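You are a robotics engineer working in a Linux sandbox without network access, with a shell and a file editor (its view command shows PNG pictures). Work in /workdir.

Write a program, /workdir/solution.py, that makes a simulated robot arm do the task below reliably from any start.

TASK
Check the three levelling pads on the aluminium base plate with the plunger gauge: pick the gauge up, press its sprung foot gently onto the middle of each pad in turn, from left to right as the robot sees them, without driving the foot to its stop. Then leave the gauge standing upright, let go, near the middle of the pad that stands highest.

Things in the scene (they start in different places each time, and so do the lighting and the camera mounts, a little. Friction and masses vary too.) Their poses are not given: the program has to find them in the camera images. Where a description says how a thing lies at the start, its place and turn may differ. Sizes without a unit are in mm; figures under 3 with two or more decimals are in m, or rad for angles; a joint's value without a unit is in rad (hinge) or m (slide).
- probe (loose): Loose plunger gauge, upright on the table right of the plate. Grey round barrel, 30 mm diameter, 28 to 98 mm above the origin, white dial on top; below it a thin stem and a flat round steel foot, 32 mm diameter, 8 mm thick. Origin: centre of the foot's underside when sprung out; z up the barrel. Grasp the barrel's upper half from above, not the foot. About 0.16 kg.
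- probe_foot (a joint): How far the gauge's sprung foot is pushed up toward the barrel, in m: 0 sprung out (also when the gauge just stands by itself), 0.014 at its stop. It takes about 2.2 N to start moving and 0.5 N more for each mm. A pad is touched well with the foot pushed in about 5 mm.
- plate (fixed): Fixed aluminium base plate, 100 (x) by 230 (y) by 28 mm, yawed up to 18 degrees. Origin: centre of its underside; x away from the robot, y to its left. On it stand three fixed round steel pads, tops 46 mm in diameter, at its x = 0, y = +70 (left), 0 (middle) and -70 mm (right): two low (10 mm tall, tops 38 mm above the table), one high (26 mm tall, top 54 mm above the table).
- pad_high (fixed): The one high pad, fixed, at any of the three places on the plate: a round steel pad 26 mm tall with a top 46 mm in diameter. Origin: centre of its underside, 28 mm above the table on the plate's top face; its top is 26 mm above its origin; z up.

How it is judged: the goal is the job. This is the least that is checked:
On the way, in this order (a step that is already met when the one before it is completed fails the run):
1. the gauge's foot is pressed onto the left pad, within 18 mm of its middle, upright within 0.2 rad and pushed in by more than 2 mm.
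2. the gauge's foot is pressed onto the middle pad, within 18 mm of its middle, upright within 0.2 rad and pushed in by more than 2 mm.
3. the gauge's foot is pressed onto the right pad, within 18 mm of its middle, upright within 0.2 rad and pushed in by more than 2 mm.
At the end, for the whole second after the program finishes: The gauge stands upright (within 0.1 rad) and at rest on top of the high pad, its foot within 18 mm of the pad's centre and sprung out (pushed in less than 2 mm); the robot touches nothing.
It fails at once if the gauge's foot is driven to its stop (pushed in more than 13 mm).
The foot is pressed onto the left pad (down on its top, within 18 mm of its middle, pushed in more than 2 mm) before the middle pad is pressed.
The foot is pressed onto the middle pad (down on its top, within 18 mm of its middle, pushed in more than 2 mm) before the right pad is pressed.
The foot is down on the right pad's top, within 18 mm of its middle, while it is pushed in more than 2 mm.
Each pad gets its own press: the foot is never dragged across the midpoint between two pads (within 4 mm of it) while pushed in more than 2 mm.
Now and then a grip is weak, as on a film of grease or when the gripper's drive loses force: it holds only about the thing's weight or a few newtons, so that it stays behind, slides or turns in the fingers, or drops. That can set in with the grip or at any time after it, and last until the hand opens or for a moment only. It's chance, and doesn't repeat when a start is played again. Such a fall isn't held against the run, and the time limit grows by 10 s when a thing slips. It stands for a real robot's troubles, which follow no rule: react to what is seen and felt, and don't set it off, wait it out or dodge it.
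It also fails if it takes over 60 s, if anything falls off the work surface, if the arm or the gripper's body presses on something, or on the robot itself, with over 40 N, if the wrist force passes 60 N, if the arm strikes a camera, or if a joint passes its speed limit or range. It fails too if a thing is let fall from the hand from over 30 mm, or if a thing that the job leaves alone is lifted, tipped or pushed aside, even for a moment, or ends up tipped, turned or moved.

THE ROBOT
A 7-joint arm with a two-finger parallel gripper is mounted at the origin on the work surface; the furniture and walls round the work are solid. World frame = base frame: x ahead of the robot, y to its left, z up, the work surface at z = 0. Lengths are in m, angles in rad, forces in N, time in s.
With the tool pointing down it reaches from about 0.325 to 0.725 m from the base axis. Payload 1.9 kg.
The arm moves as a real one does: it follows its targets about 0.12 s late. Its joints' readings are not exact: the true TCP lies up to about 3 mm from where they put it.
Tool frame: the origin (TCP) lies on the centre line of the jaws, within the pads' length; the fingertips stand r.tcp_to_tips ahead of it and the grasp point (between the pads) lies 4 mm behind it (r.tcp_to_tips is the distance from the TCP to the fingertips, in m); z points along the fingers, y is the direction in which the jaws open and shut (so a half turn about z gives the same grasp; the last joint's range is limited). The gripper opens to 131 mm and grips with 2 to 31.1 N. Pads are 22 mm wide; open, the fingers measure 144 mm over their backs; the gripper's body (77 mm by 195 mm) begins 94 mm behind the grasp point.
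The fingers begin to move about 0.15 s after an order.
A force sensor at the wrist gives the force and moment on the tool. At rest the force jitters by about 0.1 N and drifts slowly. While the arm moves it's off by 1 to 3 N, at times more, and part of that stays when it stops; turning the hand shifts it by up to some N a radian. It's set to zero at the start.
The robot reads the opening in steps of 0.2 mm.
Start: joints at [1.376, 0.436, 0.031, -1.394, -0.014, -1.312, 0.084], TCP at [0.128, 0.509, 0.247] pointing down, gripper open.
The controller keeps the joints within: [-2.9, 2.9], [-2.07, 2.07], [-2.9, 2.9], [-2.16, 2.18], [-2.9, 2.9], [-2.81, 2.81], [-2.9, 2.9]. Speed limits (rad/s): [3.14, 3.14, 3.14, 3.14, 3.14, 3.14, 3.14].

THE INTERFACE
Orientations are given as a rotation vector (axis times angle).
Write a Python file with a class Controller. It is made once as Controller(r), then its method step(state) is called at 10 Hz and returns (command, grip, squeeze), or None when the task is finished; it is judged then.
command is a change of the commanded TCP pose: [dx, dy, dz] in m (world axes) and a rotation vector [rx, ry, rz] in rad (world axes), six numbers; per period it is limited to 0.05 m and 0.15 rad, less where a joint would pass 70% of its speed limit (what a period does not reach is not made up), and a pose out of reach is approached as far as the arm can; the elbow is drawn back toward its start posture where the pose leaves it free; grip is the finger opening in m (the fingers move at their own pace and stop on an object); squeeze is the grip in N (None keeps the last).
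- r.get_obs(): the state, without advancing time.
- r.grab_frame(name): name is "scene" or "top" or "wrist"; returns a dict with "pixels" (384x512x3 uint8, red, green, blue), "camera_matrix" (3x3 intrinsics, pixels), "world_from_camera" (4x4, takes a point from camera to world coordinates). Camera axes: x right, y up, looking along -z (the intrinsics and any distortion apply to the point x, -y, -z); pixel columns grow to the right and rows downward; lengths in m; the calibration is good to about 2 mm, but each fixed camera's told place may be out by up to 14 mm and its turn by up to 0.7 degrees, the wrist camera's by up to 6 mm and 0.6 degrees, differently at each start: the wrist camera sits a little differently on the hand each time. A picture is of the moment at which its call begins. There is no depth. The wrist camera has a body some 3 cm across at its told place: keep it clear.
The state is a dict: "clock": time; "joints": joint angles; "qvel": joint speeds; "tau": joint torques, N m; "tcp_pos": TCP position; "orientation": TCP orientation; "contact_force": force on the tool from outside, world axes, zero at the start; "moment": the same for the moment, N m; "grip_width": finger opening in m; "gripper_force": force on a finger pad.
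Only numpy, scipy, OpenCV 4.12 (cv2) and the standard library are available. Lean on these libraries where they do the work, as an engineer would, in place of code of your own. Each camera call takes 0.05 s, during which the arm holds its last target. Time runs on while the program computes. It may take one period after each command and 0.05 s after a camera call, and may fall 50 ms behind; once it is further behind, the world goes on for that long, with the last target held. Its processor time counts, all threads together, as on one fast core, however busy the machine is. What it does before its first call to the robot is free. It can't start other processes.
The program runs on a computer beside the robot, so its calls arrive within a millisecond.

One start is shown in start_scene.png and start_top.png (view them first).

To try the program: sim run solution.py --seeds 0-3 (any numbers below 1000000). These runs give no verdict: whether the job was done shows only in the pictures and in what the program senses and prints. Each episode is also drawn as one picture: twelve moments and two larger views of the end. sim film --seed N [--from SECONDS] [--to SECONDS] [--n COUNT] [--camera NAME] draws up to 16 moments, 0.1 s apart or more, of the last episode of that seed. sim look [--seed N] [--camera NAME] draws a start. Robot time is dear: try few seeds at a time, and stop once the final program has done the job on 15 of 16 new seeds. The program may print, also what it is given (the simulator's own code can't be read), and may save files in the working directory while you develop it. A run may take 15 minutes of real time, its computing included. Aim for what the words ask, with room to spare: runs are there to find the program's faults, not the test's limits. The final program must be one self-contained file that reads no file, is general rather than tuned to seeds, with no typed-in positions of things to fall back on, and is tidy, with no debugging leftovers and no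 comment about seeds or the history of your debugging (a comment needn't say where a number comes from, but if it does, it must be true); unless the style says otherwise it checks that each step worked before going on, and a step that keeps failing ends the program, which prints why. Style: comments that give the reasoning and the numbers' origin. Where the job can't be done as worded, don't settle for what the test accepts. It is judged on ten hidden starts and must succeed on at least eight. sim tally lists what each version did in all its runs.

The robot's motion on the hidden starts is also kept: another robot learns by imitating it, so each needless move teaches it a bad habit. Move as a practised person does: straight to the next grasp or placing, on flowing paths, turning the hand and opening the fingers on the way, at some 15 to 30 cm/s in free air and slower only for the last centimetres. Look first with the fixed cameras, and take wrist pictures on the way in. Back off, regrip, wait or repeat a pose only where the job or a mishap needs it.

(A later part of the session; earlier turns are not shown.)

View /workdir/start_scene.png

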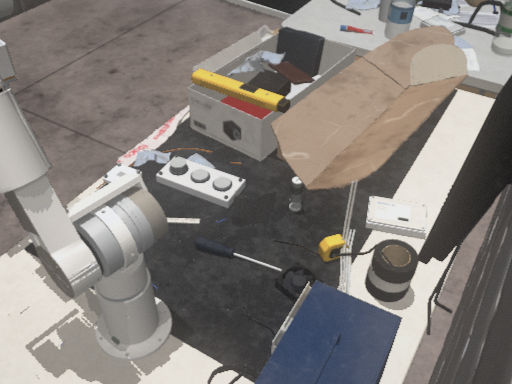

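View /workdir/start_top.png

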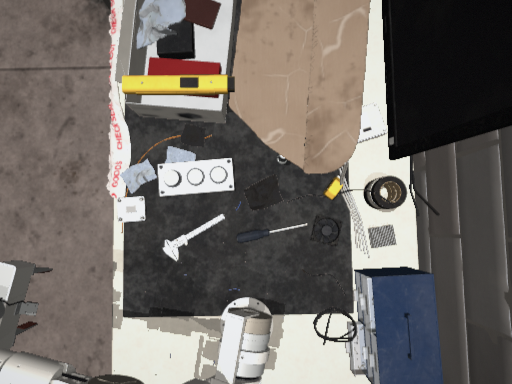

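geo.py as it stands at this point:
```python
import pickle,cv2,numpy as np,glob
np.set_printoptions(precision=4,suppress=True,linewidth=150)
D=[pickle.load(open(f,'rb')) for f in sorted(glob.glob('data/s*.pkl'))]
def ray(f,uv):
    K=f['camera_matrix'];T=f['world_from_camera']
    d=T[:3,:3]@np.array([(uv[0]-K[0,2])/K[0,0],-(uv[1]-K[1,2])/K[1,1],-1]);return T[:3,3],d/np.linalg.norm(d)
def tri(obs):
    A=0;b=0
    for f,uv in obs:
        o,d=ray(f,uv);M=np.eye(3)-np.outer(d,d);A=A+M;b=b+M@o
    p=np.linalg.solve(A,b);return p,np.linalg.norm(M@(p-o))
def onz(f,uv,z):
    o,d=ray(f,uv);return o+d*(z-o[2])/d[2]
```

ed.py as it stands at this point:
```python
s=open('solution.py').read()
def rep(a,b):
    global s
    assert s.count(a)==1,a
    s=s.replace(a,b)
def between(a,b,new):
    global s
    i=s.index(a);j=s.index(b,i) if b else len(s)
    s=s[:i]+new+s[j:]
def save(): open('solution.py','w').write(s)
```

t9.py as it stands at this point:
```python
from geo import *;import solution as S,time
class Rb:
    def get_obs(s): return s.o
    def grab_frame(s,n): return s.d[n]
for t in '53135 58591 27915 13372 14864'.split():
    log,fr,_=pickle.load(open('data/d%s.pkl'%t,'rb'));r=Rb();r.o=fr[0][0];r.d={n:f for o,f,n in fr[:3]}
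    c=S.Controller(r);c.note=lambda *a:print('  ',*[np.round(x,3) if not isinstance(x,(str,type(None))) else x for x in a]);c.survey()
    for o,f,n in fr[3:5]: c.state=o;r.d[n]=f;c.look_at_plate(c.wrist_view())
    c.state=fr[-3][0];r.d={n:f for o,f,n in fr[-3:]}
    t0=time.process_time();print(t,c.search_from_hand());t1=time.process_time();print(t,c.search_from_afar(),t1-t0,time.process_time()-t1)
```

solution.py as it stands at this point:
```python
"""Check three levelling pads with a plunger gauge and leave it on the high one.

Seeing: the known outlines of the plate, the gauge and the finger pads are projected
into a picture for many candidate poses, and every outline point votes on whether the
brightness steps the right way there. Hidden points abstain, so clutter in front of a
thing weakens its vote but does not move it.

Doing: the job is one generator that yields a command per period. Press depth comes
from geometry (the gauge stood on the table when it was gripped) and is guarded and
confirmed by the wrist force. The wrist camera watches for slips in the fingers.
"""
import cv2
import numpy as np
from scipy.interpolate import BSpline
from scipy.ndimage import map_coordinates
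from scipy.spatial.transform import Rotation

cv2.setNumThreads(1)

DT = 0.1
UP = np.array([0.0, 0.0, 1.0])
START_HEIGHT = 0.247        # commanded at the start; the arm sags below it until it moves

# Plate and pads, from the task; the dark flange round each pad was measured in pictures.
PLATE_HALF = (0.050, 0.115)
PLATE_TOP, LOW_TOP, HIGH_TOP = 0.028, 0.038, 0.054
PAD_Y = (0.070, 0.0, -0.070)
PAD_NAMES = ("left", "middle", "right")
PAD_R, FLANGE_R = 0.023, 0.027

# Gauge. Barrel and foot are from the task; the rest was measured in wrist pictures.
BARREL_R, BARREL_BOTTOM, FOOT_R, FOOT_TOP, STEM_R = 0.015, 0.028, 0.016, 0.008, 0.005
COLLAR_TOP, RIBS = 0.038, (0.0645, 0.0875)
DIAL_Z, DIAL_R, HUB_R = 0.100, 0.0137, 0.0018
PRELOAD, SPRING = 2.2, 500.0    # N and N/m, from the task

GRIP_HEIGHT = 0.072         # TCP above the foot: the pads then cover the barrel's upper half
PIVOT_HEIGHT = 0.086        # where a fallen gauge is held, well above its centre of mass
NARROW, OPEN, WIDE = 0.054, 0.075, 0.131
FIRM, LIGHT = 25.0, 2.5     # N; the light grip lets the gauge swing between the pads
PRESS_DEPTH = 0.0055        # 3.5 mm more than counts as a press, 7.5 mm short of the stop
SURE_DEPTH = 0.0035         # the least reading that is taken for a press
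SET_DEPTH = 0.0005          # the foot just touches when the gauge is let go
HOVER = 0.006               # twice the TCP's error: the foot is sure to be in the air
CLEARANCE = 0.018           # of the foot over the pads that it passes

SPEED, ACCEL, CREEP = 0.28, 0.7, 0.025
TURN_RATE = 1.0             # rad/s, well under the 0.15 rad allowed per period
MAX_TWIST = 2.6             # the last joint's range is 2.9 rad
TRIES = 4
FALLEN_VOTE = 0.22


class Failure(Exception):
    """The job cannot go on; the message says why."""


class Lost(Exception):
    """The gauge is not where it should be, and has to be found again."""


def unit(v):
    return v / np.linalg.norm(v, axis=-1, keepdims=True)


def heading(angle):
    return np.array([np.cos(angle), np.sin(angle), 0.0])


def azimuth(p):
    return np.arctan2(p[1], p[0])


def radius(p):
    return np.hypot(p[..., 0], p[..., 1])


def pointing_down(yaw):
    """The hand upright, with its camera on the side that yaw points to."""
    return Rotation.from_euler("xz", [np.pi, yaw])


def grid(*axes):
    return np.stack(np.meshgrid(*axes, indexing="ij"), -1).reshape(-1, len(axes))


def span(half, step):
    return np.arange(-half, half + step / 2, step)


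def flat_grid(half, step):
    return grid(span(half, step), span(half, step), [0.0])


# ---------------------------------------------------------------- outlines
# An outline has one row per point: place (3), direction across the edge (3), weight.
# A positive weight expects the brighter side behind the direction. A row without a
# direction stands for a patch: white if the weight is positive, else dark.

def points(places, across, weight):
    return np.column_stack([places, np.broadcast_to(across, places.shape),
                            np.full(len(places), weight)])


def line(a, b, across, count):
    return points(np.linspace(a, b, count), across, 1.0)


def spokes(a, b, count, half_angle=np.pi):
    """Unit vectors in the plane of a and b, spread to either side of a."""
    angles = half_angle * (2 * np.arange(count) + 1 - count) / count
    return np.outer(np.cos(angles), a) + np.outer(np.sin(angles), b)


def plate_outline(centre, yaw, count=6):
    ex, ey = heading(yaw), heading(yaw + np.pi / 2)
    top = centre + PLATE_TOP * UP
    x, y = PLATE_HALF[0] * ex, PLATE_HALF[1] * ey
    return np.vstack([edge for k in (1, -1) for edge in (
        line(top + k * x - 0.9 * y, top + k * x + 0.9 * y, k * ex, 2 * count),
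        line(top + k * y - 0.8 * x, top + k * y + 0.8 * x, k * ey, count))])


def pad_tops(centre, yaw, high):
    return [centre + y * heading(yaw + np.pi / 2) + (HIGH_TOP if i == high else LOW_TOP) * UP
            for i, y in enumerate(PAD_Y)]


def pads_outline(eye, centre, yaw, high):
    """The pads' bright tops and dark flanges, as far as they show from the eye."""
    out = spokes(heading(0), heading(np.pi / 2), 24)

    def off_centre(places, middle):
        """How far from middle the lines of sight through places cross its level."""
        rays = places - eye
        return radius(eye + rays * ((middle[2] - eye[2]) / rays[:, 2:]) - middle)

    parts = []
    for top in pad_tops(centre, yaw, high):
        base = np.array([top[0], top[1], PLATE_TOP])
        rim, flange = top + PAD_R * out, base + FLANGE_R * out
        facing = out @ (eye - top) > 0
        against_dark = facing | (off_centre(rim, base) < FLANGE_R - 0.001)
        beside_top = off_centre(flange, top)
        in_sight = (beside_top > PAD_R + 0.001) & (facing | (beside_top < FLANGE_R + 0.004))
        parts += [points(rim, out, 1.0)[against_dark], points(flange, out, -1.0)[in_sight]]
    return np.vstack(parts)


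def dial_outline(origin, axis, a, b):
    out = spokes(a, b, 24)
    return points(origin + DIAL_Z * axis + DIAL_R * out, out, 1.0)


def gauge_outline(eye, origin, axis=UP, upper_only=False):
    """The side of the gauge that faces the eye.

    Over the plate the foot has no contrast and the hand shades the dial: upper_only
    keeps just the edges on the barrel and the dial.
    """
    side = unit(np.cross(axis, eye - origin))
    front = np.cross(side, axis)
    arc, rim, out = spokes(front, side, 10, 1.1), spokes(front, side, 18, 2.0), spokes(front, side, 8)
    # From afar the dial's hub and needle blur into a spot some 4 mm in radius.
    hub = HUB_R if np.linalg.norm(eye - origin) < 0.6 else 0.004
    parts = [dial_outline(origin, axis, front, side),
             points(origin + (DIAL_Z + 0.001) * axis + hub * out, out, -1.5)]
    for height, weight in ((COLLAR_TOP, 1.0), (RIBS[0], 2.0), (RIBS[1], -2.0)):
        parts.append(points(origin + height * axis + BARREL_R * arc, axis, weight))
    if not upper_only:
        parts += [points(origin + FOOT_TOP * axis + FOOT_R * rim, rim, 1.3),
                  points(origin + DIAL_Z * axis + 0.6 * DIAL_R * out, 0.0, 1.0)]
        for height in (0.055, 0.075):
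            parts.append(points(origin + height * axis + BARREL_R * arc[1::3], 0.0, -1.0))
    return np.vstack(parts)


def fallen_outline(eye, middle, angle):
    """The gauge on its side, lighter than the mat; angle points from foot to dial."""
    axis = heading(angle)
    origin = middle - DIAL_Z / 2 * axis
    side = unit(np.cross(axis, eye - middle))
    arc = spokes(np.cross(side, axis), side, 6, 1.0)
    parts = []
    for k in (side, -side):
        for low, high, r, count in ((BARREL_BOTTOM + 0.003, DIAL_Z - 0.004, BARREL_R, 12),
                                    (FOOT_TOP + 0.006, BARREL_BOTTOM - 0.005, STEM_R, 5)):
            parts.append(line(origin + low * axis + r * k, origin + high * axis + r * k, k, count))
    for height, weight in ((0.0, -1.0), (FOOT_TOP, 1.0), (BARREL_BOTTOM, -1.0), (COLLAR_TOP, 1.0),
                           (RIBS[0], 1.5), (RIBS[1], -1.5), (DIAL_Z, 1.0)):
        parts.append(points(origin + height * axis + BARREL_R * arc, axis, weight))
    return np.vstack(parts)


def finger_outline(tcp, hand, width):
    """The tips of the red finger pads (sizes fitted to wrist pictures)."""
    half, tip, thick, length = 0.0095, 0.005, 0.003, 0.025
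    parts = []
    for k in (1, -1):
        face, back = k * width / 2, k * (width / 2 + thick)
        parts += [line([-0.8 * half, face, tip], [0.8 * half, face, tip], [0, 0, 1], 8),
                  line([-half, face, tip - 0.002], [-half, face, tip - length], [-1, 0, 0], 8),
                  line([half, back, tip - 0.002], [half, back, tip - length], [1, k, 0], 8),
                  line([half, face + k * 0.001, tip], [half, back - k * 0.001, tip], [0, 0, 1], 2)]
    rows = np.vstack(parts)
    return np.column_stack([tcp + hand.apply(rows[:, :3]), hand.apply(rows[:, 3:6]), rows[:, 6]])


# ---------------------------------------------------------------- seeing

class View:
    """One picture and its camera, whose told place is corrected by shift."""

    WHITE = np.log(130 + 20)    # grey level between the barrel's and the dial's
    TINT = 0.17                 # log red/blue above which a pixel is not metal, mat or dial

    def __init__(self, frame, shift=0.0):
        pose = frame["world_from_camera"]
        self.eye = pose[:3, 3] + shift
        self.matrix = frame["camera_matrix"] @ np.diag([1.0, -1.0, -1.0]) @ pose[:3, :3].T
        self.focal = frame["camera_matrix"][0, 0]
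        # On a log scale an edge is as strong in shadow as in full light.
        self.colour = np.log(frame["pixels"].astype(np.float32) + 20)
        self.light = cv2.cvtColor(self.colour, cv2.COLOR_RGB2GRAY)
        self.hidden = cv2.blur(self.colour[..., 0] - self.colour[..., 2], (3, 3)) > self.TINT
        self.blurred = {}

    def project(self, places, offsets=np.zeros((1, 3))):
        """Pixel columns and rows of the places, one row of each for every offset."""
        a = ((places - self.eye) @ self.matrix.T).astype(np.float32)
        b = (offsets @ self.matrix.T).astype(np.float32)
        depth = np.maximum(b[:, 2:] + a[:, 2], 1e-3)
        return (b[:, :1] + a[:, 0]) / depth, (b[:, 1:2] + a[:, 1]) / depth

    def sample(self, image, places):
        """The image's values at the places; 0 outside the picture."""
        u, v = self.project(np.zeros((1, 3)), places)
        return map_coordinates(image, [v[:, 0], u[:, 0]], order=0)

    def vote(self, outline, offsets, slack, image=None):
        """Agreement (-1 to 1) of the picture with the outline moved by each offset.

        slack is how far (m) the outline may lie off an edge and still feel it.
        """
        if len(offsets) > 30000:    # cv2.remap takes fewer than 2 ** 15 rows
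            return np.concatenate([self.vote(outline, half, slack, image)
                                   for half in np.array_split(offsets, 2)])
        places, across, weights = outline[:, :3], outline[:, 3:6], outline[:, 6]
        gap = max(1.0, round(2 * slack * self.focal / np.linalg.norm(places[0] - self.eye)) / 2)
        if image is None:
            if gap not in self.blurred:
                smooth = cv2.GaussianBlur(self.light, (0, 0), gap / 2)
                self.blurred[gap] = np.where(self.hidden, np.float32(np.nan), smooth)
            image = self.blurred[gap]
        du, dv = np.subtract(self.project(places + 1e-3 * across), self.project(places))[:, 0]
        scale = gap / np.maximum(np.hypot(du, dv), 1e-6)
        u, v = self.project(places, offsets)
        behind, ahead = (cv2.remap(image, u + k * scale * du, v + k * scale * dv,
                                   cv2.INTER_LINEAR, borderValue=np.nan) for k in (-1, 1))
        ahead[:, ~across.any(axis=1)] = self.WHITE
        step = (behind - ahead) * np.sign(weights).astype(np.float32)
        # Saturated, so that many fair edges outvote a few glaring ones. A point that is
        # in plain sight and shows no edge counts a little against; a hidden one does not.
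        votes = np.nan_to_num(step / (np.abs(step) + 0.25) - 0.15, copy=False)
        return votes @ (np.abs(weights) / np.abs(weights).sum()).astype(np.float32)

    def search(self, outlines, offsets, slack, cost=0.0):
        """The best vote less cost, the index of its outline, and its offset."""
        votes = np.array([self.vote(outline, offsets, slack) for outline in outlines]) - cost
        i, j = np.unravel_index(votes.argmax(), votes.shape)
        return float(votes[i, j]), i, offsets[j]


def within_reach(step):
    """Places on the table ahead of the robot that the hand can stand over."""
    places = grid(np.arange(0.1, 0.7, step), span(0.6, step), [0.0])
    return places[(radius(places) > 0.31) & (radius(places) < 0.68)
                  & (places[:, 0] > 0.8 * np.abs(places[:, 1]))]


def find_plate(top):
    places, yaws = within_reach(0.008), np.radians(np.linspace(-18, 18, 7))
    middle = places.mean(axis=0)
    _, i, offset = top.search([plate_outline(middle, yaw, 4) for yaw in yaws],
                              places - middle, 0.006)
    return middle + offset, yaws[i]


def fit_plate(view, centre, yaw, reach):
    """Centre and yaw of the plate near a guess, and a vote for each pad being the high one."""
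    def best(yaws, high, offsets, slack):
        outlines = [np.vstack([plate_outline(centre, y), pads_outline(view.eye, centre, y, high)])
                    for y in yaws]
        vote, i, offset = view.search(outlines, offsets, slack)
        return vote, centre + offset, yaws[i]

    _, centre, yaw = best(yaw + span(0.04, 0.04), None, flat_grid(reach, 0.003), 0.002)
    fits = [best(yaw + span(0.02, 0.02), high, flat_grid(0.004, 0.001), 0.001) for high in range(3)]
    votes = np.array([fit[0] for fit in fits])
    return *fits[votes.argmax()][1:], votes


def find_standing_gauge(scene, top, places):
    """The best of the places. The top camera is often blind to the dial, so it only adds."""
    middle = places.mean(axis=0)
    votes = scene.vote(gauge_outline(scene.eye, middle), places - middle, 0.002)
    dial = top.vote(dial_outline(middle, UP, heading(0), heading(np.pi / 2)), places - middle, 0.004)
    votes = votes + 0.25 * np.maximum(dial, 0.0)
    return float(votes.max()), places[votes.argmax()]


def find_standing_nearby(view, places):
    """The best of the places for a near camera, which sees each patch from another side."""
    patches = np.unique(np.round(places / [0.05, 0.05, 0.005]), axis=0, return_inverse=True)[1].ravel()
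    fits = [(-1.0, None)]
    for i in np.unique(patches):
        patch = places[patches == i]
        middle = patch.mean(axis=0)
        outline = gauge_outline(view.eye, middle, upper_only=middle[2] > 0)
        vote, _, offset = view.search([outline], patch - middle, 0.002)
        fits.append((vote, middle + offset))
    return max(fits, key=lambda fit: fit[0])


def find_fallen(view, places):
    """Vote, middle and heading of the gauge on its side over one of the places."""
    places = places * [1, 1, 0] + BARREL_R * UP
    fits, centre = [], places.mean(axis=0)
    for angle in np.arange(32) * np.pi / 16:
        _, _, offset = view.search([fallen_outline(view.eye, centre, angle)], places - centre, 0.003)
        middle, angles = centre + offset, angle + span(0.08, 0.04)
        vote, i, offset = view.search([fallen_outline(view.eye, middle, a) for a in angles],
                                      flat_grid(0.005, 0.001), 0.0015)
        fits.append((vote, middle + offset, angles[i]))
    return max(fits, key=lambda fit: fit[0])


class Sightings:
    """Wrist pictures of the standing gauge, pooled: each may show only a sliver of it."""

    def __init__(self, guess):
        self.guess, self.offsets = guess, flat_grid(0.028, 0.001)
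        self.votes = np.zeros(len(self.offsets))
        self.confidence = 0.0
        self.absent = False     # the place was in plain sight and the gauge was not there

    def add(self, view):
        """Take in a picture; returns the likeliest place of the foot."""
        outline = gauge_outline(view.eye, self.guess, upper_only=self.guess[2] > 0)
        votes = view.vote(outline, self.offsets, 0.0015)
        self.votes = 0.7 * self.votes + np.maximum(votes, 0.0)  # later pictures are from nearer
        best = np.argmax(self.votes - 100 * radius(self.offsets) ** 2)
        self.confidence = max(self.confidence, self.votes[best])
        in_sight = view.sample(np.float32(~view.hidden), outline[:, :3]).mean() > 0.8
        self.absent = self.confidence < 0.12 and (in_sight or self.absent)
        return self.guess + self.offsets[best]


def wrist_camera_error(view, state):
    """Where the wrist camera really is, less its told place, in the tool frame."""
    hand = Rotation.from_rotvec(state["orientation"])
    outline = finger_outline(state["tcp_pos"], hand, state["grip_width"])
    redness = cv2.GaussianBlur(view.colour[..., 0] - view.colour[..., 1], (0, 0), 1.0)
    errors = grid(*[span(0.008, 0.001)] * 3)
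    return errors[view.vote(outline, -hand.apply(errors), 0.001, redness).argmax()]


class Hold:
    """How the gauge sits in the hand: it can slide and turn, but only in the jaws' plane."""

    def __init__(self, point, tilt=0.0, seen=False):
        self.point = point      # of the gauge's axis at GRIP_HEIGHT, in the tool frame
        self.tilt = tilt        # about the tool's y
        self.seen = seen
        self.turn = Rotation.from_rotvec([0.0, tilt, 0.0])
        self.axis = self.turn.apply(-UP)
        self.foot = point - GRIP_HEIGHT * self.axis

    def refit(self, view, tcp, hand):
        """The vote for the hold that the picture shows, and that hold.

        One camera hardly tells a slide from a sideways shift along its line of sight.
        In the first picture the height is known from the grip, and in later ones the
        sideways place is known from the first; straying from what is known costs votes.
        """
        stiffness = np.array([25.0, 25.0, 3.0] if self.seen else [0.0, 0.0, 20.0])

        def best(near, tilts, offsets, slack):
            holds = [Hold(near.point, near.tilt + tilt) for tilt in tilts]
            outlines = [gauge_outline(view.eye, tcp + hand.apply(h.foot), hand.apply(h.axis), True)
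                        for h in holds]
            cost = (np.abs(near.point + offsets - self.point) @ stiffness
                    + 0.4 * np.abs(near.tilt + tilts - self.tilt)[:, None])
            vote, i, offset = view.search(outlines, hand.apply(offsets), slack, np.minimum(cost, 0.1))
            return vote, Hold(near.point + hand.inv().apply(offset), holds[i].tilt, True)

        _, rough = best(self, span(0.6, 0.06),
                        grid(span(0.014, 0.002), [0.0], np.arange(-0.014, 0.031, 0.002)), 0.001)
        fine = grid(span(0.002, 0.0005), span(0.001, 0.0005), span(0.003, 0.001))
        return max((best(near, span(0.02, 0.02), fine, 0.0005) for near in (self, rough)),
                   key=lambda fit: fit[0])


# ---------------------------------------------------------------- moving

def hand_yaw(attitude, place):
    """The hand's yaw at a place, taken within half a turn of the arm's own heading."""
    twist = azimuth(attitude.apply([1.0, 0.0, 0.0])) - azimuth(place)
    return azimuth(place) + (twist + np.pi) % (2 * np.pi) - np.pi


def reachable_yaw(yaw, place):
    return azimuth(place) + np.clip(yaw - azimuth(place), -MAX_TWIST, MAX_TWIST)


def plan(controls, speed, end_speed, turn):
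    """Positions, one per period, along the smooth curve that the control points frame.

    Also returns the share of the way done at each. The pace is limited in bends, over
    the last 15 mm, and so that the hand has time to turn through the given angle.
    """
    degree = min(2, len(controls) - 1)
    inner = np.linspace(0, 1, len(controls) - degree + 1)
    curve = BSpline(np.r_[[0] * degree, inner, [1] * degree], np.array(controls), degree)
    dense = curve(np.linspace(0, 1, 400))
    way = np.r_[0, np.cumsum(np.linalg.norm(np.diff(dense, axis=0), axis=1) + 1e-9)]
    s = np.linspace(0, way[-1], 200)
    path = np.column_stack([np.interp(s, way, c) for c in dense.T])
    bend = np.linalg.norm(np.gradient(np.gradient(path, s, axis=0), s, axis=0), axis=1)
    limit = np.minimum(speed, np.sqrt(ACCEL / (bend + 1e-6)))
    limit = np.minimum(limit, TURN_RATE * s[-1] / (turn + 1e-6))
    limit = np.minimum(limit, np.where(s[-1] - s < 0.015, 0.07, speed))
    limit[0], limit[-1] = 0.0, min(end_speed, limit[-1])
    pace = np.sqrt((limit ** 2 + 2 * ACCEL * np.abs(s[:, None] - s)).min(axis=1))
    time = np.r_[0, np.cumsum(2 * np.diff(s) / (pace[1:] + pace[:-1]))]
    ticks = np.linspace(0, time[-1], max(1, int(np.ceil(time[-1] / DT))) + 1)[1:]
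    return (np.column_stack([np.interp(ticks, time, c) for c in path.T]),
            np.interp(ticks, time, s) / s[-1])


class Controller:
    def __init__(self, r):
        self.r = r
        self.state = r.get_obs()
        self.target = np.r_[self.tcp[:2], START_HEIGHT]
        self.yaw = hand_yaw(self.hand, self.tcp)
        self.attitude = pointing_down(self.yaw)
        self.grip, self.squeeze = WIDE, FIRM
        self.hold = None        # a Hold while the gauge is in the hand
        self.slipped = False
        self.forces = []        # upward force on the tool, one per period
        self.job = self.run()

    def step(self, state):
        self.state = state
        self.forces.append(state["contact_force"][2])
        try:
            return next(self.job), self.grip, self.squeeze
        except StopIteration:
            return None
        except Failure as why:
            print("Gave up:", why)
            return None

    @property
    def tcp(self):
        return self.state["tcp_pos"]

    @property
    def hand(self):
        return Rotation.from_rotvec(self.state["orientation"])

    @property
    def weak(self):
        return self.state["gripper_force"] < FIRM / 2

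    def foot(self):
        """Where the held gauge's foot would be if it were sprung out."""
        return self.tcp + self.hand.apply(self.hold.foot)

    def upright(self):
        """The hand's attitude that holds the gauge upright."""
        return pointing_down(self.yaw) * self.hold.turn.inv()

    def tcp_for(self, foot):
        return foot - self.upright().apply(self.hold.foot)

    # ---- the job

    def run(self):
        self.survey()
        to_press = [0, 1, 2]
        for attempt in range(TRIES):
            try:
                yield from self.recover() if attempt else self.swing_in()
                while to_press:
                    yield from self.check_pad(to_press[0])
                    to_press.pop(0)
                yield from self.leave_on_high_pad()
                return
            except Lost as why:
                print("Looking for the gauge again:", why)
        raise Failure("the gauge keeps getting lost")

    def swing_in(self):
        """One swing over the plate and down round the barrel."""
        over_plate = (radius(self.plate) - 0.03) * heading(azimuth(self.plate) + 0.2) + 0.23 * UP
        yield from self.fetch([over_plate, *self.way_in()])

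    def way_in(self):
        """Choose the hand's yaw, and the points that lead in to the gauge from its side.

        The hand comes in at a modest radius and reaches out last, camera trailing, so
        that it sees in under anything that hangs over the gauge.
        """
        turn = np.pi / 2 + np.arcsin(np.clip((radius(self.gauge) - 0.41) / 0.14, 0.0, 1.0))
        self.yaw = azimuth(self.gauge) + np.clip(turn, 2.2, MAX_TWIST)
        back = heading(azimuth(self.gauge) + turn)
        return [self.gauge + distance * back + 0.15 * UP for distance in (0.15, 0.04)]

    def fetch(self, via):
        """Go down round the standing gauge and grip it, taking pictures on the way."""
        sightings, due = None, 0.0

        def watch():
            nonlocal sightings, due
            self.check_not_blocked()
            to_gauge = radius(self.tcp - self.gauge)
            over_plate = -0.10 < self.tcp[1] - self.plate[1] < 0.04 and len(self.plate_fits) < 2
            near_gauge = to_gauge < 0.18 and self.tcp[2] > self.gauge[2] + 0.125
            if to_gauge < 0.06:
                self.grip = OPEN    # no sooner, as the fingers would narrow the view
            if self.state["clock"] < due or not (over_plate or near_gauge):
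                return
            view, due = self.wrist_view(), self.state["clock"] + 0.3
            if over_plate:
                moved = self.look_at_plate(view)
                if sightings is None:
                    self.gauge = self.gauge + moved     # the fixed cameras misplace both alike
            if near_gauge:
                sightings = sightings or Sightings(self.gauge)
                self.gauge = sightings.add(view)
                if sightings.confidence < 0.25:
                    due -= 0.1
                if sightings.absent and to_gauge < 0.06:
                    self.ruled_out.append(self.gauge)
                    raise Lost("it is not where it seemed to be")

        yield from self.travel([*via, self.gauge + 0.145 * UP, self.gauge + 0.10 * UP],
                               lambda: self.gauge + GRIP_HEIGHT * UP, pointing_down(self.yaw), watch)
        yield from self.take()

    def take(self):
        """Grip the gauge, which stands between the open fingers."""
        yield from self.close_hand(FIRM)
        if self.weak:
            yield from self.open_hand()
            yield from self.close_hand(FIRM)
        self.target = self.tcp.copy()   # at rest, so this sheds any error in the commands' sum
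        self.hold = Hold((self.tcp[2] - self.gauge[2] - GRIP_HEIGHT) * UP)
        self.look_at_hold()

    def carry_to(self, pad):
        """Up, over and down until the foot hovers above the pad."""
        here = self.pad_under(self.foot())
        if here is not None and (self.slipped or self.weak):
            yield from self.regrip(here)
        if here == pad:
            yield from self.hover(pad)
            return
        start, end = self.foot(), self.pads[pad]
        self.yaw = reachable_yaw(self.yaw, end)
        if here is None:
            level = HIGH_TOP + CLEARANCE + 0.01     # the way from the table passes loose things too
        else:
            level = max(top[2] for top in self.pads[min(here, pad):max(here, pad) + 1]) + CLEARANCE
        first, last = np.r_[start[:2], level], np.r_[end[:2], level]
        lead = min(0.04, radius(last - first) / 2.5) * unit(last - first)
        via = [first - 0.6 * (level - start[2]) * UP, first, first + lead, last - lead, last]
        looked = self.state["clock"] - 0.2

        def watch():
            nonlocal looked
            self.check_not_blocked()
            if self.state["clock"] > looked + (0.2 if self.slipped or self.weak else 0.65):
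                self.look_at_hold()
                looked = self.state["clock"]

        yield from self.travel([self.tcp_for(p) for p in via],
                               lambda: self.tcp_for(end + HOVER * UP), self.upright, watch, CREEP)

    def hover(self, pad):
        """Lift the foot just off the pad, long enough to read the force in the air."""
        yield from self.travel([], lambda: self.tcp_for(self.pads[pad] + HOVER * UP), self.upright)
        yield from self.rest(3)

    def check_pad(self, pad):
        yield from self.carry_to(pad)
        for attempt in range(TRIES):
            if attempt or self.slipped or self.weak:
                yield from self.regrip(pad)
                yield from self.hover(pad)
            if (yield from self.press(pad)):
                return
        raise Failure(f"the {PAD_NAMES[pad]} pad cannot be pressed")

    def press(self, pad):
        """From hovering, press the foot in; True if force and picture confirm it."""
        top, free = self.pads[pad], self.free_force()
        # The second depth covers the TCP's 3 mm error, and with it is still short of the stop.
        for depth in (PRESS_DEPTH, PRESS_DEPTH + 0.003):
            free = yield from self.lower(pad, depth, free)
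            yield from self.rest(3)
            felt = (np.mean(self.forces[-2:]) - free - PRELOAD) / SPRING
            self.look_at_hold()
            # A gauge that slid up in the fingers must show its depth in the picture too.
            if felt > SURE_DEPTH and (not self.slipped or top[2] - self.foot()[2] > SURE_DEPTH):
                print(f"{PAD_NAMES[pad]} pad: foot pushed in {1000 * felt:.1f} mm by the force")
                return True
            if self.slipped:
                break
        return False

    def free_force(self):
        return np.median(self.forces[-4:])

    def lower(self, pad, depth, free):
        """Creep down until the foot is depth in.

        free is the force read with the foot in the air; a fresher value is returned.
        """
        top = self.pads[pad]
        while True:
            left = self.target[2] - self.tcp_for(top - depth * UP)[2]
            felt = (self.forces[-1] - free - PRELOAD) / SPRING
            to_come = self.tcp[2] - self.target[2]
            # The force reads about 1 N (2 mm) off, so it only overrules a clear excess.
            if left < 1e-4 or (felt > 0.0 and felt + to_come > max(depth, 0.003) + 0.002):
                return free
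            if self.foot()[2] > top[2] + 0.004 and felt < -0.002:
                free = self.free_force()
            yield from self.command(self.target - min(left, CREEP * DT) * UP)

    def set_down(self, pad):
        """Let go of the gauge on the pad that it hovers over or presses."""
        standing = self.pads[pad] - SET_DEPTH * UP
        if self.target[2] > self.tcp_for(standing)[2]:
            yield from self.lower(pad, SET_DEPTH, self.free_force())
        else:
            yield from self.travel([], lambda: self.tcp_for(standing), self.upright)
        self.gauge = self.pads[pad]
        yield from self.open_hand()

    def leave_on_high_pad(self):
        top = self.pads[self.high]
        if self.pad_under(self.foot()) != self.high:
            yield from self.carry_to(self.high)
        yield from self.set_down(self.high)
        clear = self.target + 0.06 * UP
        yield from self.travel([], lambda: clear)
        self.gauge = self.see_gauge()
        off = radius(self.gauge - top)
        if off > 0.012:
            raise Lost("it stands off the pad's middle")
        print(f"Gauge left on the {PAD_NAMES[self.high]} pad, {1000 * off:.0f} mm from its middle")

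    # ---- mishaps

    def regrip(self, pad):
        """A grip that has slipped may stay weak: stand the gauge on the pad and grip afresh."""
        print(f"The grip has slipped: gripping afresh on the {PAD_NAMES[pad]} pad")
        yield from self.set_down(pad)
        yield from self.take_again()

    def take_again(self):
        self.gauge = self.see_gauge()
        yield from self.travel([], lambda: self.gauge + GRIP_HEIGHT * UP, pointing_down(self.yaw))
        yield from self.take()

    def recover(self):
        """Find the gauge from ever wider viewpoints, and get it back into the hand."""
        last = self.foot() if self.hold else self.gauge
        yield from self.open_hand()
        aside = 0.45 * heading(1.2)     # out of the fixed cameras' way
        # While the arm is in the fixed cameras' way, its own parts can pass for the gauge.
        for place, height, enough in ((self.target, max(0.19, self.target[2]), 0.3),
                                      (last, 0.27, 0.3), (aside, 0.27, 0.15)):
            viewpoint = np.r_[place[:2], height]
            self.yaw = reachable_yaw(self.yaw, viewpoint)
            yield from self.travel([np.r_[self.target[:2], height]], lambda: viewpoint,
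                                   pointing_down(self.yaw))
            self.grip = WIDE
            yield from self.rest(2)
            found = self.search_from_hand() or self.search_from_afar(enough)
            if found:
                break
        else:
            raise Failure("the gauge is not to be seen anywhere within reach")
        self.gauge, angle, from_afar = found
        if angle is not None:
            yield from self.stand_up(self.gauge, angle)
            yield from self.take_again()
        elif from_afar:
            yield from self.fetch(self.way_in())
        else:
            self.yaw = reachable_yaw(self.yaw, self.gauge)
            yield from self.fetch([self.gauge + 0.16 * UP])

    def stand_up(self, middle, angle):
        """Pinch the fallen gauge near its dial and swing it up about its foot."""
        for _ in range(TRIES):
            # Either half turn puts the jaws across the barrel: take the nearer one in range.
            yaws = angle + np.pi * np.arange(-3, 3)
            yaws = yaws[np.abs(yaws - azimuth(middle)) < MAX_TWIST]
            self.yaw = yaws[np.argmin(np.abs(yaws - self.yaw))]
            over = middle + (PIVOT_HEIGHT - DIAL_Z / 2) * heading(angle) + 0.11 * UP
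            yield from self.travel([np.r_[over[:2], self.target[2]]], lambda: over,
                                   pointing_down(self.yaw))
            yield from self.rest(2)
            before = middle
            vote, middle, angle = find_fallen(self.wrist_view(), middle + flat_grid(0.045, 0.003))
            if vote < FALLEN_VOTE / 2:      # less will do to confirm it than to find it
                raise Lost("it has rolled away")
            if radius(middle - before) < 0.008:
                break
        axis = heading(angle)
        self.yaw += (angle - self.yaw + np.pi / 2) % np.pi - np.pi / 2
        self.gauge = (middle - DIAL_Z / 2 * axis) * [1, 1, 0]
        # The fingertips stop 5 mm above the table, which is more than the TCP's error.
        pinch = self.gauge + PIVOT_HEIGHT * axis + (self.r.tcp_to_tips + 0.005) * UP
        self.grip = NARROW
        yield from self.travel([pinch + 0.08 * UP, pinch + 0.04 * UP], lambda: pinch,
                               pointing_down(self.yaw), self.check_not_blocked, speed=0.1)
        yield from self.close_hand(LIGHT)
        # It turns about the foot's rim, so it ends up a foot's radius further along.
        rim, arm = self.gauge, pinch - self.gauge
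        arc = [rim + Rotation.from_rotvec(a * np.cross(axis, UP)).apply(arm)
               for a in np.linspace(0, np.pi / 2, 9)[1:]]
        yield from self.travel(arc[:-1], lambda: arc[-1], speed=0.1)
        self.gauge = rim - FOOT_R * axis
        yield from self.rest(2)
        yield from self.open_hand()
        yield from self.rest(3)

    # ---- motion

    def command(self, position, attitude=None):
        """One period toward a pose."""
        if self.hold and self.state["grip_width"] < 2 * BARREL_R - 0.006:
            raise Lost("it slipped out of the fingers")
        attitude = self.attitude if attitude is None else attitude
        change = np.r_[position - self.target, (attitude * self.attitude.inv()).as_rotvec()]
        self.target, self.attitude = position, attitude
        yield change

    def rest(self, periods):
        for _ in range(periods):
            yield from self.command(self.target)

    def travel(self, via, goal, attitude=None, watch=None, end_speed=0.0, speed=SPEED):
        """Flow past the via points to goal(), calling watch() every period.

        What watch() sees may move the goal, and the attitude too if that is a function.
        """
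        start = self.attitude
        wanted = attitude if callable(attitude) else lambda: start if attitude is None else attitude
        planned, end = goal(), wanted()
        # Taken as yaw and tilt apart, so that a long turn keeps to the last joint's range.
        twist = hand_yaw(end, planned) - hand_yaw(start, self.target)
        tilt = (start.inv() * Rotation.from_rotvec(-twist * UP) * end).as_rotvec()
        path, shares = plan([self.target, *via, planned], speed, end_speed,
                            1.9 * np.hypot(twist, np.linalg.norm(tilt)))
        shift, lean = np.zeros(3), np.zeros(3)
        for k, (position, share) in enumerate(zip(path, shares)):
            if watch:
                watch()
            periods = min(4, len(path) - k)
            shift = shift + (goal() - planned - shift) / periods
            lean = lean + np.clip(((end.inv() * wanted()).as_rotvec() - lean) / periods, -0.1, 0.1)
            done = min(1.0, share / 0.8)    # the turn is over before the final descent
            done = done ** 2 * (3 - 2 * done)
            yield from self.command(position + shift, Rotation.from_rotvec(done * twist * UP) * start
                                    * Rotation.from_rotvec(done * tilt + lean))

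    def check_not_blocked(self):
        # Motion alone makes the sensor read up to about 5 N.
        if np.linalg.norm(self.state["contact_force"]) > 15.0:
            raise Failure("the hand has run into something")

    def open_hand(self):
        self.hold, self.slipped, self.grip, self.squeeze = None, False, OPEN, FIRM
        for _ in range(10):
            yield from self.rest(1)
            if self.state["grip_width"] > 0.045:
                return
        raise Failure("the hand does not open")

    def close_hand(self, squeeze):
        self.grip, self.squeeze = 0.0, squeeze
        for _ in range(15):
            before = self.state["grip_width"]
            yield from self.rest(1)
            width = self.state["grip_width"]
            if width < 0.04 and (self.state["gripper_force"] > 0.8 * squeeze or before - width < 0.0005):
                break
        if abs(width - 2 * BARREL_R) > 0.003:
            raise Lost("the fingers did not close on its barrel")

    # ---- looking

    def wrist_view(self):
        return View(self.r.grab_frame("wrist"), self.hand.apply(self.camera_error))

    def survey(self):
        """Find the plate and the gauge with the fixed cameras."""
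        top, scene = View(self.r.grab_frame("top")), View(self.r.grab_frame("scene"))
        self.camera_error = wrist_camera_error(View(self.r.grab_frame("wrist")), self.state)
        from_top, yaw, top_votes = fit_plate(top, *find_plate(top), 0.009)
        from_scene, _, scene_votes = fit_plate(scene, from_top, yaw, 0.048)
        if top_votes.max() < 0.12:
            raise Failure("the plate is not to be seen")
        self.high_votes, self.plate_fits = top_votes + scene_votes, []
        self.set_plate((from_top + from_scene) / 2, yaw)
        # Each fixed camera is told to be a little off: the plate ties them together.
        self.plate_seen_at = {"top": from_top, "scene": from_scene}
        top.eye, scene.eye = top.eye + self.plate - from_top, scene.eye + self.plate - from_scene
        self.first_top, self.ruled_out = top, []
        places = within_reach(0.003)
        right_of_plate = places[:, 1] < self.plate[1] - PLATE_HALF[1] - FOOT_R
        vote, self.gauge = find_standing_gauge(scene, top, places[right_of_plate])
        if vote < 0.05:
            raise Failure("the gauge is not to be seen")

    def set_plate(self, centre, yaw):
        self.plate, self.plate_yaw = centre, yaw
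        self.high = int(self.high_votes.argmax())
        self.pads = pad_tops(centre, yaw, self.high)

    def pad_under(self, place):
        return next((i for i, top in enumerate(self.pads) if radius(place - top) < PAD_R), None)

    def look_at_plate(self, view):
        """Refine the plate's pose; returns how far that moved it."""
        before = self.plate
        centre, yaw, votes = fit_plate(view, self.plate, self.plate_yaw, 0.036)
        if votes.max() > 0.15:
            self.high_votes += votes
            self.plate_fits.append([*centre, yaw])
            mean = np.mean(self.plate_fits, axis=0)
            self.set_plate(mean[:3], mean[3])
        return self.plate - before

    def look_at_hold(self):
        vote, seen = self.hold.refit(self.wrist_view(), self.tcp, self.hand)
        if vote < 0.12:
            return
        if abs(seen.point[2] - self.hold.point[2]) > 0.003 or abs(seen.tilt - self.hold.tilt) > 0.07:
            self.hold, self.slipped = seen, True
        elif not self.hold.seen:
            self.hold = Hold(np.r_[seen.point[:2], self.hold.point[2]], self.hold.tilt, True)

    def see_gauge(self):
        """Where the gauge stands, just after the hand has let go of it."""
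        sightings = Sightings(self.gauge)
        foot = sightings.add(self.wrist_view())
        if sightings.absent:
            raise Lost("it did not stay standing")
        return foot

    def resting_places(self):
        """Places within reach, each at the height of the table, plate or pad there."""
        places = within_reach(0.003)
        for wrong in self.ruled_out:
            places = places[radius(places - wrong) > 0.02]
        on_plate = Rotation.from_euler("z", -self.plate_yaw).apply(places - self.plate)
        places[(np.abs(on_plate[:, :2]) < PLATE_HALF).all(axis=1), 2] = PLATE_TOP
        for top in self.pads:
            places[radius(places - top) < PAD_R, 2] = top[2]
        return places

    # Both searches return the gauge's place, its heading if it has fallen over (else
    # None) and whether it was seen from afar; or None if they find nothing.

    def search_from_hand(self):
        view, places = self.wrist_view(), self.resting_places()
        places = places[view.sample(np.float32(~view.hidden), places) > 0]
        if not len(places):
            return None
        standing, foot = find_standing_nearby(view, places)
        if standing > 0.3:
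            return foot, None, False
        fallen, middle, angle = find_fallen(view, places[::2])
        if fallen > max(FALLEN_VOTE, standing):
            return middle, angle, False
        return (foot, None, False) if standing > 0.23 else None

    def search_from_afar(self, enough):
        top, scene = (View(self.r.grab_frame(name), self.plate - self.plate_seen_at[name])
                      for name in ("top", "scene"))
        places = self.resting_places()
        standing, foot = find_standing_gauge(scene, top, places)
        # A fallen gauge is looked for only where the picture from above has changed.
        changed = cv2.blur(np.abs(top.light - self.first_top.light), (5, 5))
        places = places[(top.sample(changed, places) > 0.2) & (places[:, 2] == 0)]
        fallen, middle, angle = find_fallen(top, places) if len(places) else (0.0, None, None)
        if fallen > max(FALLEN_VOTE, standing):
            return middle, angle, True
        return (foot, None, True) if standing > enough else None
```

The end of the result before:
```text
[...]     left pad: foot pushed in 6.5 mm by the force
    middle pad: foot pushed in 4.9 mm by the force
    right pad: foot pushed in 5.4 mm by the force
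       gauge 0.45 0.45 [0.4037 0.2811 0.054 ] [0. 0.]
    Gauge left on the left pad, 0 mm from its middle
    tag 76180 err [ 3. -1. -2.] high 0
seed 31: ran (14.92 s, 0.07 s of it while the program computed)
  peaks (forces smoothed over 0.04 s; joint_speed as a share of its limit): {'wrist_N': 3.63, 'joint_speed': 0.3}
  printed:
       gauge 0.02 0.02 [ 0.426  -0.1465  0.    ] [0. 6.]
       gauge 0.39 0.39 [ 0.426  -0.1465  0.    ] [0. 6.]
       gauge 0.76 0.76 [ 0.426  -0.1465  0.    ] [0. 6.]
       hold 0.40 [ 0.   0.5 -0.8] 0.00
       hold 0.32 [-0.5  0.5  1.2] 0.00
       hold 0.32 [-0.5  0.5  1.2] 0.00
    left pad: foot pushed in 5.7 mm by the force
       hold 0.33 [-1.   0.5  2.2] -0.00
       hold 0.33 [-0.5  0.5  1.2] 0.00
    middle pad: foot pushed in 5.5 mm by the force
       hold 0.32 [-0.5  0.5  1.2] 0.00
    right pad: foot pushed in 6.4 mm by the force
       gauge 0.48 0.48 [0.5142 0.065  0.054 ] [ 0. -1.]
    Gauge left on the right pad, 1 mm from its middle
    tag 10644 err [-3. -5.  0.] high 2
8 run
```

```bash
cd /workdir; cat > t10.py <<'E'
from geo import *;from solution import *
ims=[]
for tag in '10644 79639 95172 54576 58591 13635'.split():
    log,fr,err=pickle.load(open('data/r%s.pkl'%tag,'rb'));out=[]
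    for o,f,n in fr:
        if n!='wrist' or not .029<o['grip_width']<.031: continue
        H=Rotation.from_rotvec(o['orientation']);v=View(f,H.apply(err));u,w=v.project((o['tcp_pos']+.028*UP)[None]);u,w=int(u.item()),int(w.item())
        g=cv2.GaussianBlur(v.light,(0,0),3)[w-12:w+12,u-12:u+12];g=cv2.resize(g,None,fx=5,fy=5,interpolation=cv2.INTER_CUBIC);p=np.unravel_index(g.argmin(),g.shape);out.append('%.1f,%.1f'%(p[1]/5+u-12,p[0]/5+w-12))
    print(tag,out)
    ims.append(cv2.resize(fr[-4][1]['pixels'][130:330,110:310],None,fx=3,fy=3,interpolation=cv2.INTER_CUBIC))
cv2.imwrite('pics/a.png',np.vstack([np.hstack(ims[:3]),np.hstack(ims[3:])])[...,::-1])
E
python3 t10.py
```

View /workdir/pics/a.png

```text
10644 ['206.2,293.8', '206.6,293.0', '207.2,292.8', '207.0,293.0', '206.0,293.6', '207.0,293.0', '206.8,293.0', '207.0,293.0', '207.0,293.0']
79639 ['192.2,310.2', '192.4,310.2', '192.4,310.2', '192.4,310.2', '192.6,310.2', '192.2,310.6', '192.4,310.4', '192.2,310.4', '192.6,310.2']
95172 ['197.8,310.2', '197.8,310.2', '197.8,310.2', '197.8,310.2', '197.8,310.2', '197.6,310.0', '197.8,310.2', '197.6,310.0', '197.8,310.2', '197.6,310.2']
54576 ['212.8,295.0', '212.8,310.8', '202.2,302.2', '202.2,302.2', '202.2,302.2', '202.2,302.4', '202.2,302.6', '202.2,302.6', '202.2,302.6', '202.2,302.2', '202.2,302.2']
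58591 ['198.0,292.0', '198.0,292.0', '198.0,292.0', '198.6,287.0', '198.8,286.8', '198.6,286.8', '198.8,286.8']
13635 ['204.6,295.8', '199.8,310.2', '199.8,310.2', '199.8,310.2', '199.8,310.2', '199.8,310.2', '199.8,310.2', '199.8,310.2', '199.8,310.4', '199.8,310.6', '199.8,310.2']
```

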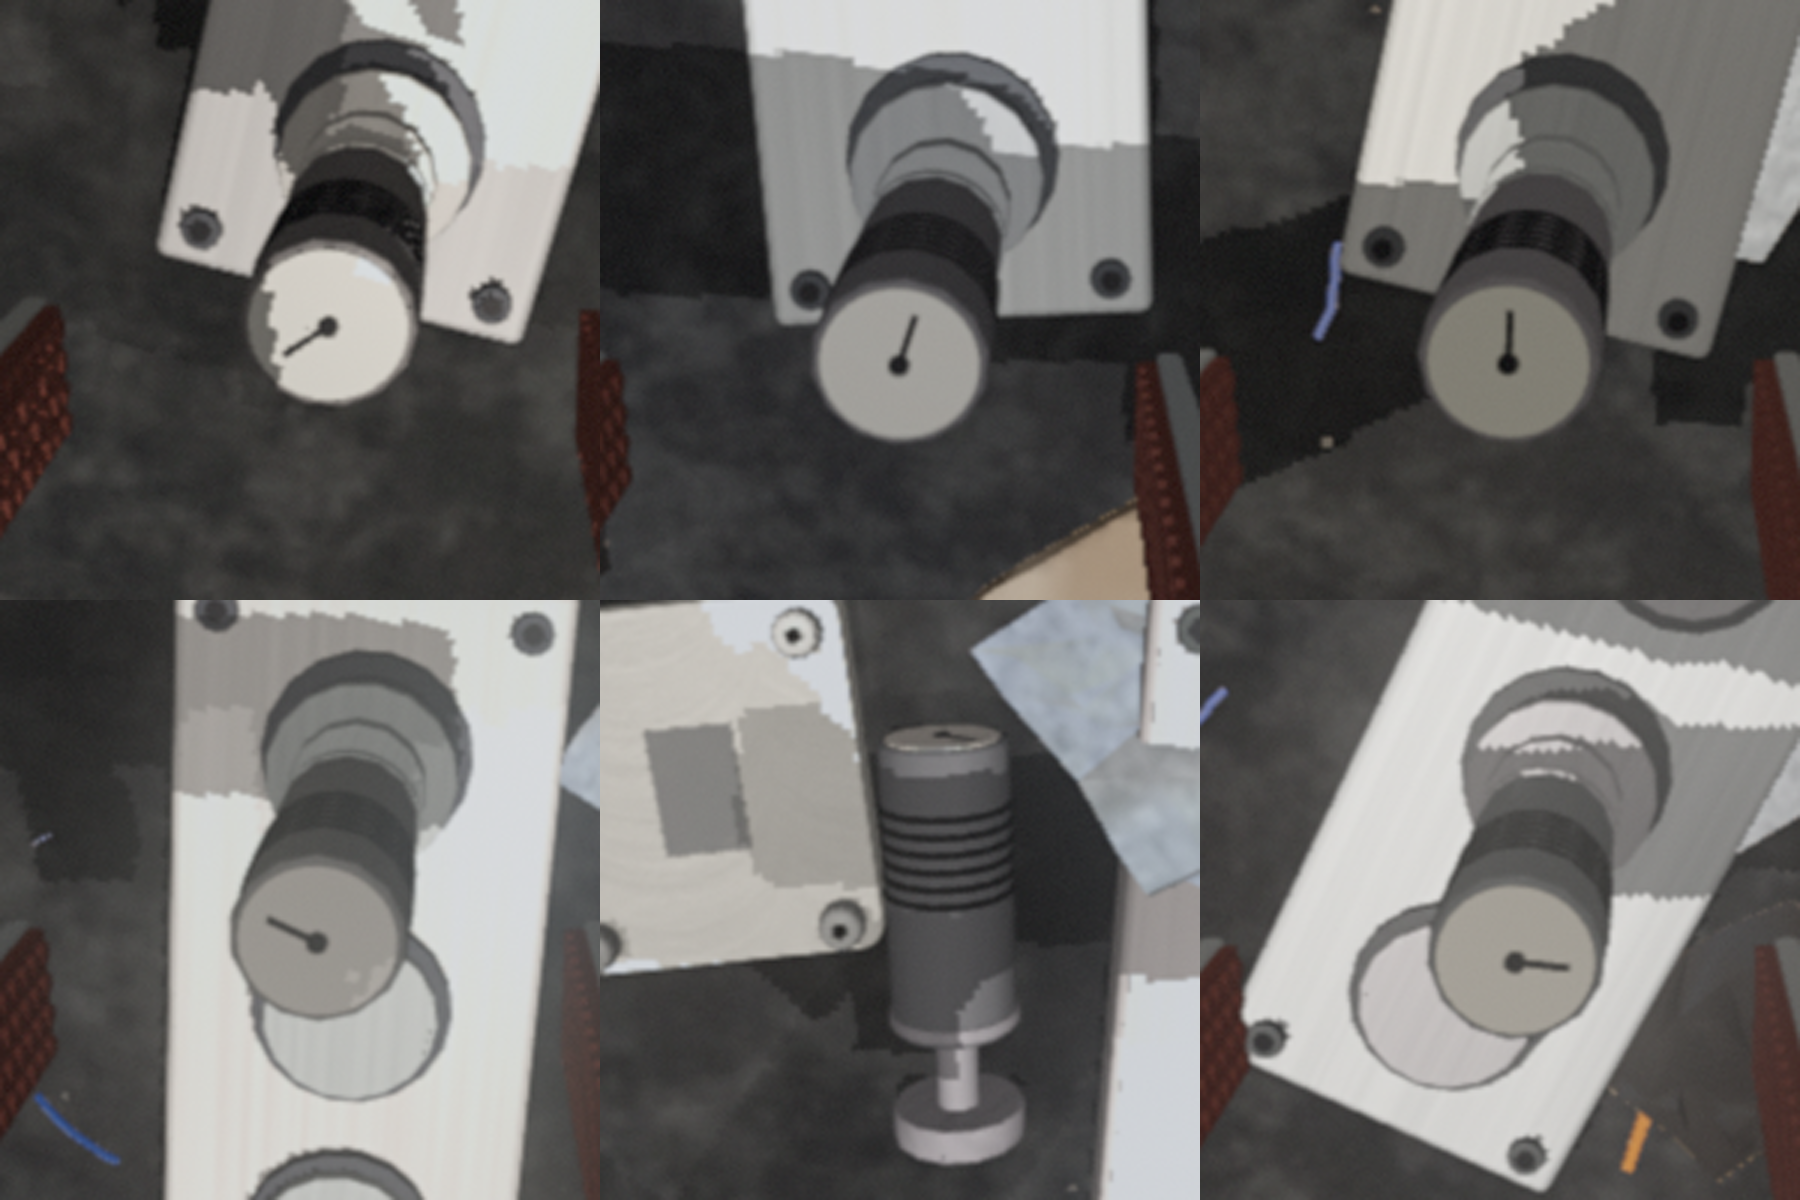

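```bash
cd /workdir; python3 - <<'E'
from ed import *
rep("[25.0, 25.0, 3.0]","[80.0, 80.0, 3.0]")
between("def dial_outline","def fallen_outline",'''def dial_outline(origin, axis, a, b, half_angle=np.pi):
    out = spokes(a, b, 24, half_angle)
    return points(origin + DIAL_Z * axis + DIAL_R * out, out, 1.0)


def gauge_outline(eye, origin, axis=UP, upper_only=False):
    """The side of the gauge that faces the eye.

    Over the bright plate the foot has no contrast, and the dial in the hand's shadow
    is not white: upper_only keeps just the edges that have the gauge on both sides.
    """
    side = unit(np.cross(axis, eye - origin))
    front = np.cross(side, axis)
    arc, rim = spokes(front, side, 10, 1.1), spokes(front, side, 18, 2.0)
    out = spokes(front, side, 8)
    # From afar the dial's hub and needle blur into a spot some 4 mm in radius.
    hub = HUB_R if np.linalg.norm(eye - origin) < 0.6 else 0.004
    parts = [dial_outline(origin, axis, front, side, 1.7 if upper_only else np.pi),
             points(origin + (DIAL_Z + 0.001) * axis + hub * out, out, -3.0 if upper_only else -1.5)]
    for height, weight in ((COLLAR_TOP, 1.0), (RIBS[0], 2.0), (RIBS[1], -2.0)):
        parts.append(points(origin + height * axis + BARREL_R * arc, axis, weight))
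    if not upper_only:
        parts += [points(origin + FOOT_TOP * axis + FOOT_R * rim, rim, 1.3),
                  points(origin + DIAL_Z * axis + 0.6 * DIAL_R * out, 0.0, 1.0)]
        for height in (0.055, 0.075):
            parts.append(points(origin + height * axis + BARREL_R * arc[1::3], 0.0, -1.0))
    return np.vstack(parts)


''')
save()
E
cat > t11.py <<'E'
from geo import *;from solution import *
for fn in sorted(glob.glob('data/r*.pkl')):
    log,fr,err=pickle.load(open(fn,'rb'));out=[];h=None;tint=[]
    sc=View(fr[1][1]);T=sc.colour[...,0]-sc.colour[...,2]
    for o,f,n in fr:
        if n!='wrist' or not .029<o['grip_width']<.031: continue
        H=Rotation.from_rotvec(o['orientation']);v=View(f,H.apply(err));h=h or Hold(np.array([0,0,-.0007]))
        s,g=h.refit(v,o['tcp_pos'],H)
        if s<.15: out.append('(%.2f)'%s);continue
        tint.append(v.sample(cv2.blur(v.colour[...,0]-v.colour[...,2],(3,3)),(o['tcp_pos']+[.007,0,.028])[None])[0])
        if not h.seen: h=Hold(np.r_[g.point[:2],-.0007],0,True)
        out.append('%.2f:%d,%d'%(s,round((g.point[2]+.0007)*1e3),round(g.tilt*100)))
    o,f,n=[x for x in fr if x[2]=='wrist'][-1];H=Rotation.from_rotvec(o['orientation']);v=View(f,H.apply(err));p=o['tcp_pos']*[1,1,0]+.054*UP
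    S=Sightings(p);S.add(v);S2=Sightings(p+[.0,.07,-.016]);S2.add(v)
    print(fn[6:11],' '.join(out),'| end %.2f empty %.2f'%(S.confidence,S2.confidence),'dial %.2f flap %.2f'%(max(tint),np.percentile(T[110:160,300:345],3)))
print([round(float(np.percentile((lambda c:cv2.blur(c[...,0]-c[...,2],(3,3)))(View(d['scene']).colour)[110:150,305:345],3)),2) for d in D])
E
python3 t11.py; python3 t9.py 2>&1 | tail -1; sed -i 's/search_from_afar()/search_from_afar(.3)/' t9.py; python3 t9.py
```

```text
10644 0.38:0,0 0.38:0,0 0.38:0,0 0.39:0,0 0.37:0,0 0.39:0,0 0.38:0,0 0.39:0,0 0.39:0,0 | end 0.50 empty 0.17 dial 0.05 flap 0.28
13372 0.37:0,0 0.37:0,0 0.37:0,0 | end 0.08 empty 0.01 dial 0.04 flap 0.25
13635 (0.00) 0.20:0,0 0.32:2,2 0.31:2,2 0.29:2,2 0.31:2,2 0.30:2,2 0.31:2,2 0.31:2,2 0.32:2,2 0.31:2,2 | end 0.31 empty 0.00 dial 0.09 flap 0.29
14864 0.40:0,-2 0.41:0,-2 0.40:1,0 0.40:1,0 0.40:1,0 0.40:1,0 0.40:1,0 0.40:1,0 0.40:1,0 0.40:1,0 0.40:1,0 0.40:1,0 | end 0.49 empty 0.08 dial 0.16 flap 0.24
20284 0.37:0,0 0.37:0,0 0.37:0,0 0.37:0,0 0.37:0,0 0.36:0,0 0.36:0,0 0.37:0,0 0.37:0,0 0.36:0,0 0.36:0,0 0.36:0,0 | end 0.48 empty 0.00 dial 0.11 flap 0.34
21464 0.17:0,0 0.20:0,2 0.37:0,2 0.38:-1,0 0.38:-1,0 0.37:-1,0 0.35:-1,0 0.37:-1,0 0.37:0,2 0.38:0,2 | end 0.53 empty 0.23 dial 0.22 flap 0.27
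27915 0.39:0,0 0.35:0,2 0.39:0,0 | end 0.24 empty 0.13 dial 0.08 flap 0.21
31662 (0.00) (0.00) 0.37:0,0 0.41:-1,0 0.39:-1,0 0.40:-1,0 0.40:-1,0 0.39:0,0 0.41:-1,0 0.41:-1,0 0.39:-1,0 | end 0.43 empty 0.00 dial 0.02 flap 0.23
34098 0.39:0,0 0.40:0,0 0.41:0,0 0.40:0,0 0.41:0,0 0.40:0,0 0.41:0,0 0.41:0,0 0.41:0,0 0.41:0,0 | end 0.49 empty 0.00 dial 0.08 flap 0.21
53135 0.40:0,0 0.41:0,0 0.40:0,0 0.42:0,0 0.28:-2,2 0.29:-2,0 0.30:-6,0 0.28:-5,0 0.30:-5,0 0.30:-5,0 0.30:-5,0 0.29:-6,0 0.30:-5,0 0.30:-5,0 0.40:0,2 0.40:0,2 0.40:0,2 | end 0.46 empty 0.05 dial 0.06 flap 0.29
54576 (0.00) (0.00) 0.34:0,0 0.30:1,0 0.29:0,0 0.28:0,0 0.31:0,0 0.29:0,0 0.32:0,0 0.30:0,0 0.28:0,0 | end 0.26 empty 0.00 dial 0.06 flap 0.22
58591 0.35:0,2 0.33:-1,0 0.35:-1,0 0.30:-1,-8 0.30:-1,-8 0.31:-1,-8 0.29:-1,-8 | end 0.03 empty 0.06 dial 0.07 flap 0.20
64339 0.36:0,2 0.36:1,2 0.36:0,2 0.32:1,2 0.32:0,2 0.31:1,2 0.34:0,2 0.33:1,2 0.36:1,2 0.35:1,2 0.32:1,2 | end 0.29 empty 0.05 dial 0.06 flap 0.26
70341 (0.00) (0.00) 0.40:0,0 0.42:0,0 0.42:0,0 0.41:0,0 0.42:0,0 0.42:0,0 0.42:0,0 0.42:0,0 0.42:0,0 | end 0.49 empty 0.04 dial 0.04 flap 0.21
76180 0.41:0,0 0.41:0,0 0.40:0,0 0.41:0,0 0.41:0,0 0.41:0,0 0.41:0,0 0.41:0,0 0.41:0,0 0.41:0,0 0.41:0,0 0.41:0,0 | end 0.50 empty 0.05 dial 0.00 flap 0.25
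79639 0.36:1,0 0.39:1,0 0.40:1,0 0.39:1,0 0.39:1,0 0.39:1,0 0.39:1,0 0.39:1,0 0.40:1,0 | end 0.49 empty 0.00 dial 0.04 flap 0.25
79975 0.39:0,0 0.39:0,0 0.40:0,0 0.40:0,0 0.39:0,0 0.40:0,0 0.39:0,0 0.39:0,0 0.39:0,0 0.40:0,0 0.39:0,0 | end 0.47 empty 0.00 dial 0.07 flap 0.28
95172 0.37:0,0 0.38:0,0 0.38:0,0 0.39:0,2 0.38:0,2 0.38:0,2 0.38:0,2 0.38:0,2 0.38:0,2 0.39:0,2 | end 0.53 empty 0.00 dial 0.09 flap 0.32
96329 0.37:0,0 0.37:0,0 0.37:0,0 0.37:0,0 0.38:0,0 0.38:0,0 0.37:0,0 0.37:0,0 0.37:0,0 | end 0.48 empty 0.12 dial 0.07 flap 0.26
[0.3, 0.28, 0.27, 0.35, 0.21, 0.21, 0.23, 0.25, 0.34, 0.23, 0.3, 0.24, 0.24, 0.3, 0.26, 0.2, 0.36, 0.33, 0.22, 0.31, 0.28, 0.28, 0.22, 0.34, 0.26, 0.32, 0.2, 0.29, 0.25, 0.32, 0.25, 0.29]
TypeError: Controller.search_from_afar() missing 1 required positional argument: 'enough'
53135 (array([0.411, 0.147, 0.015]), np.float64(3.061592653589793), False)
53135 (array([0.411, 0.148, 0.015]), np.float64(3.061592653589793), True) 1.918294378 3.124149292
58591 (array([0.454, 0.189, 0.038]), None, False)
58591 (array([0.451, 0.186, 0.038]), None, True) 0.28722070099999986 0.7618645229999998
27915 None
27915 None 2.046724762 1.803749626
13372 (array([ 0.442, -0.015,  0.054]), None, False)
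13372 None 0.2839810200000006 0.7789495300000002
14864 (array([ 0.424, -0.177,  0.   ]), None, False)
14864 (array([ 0.421, -0.18 ,  0.   ]), None, True) 0.23802394299999996 0.809229084
```

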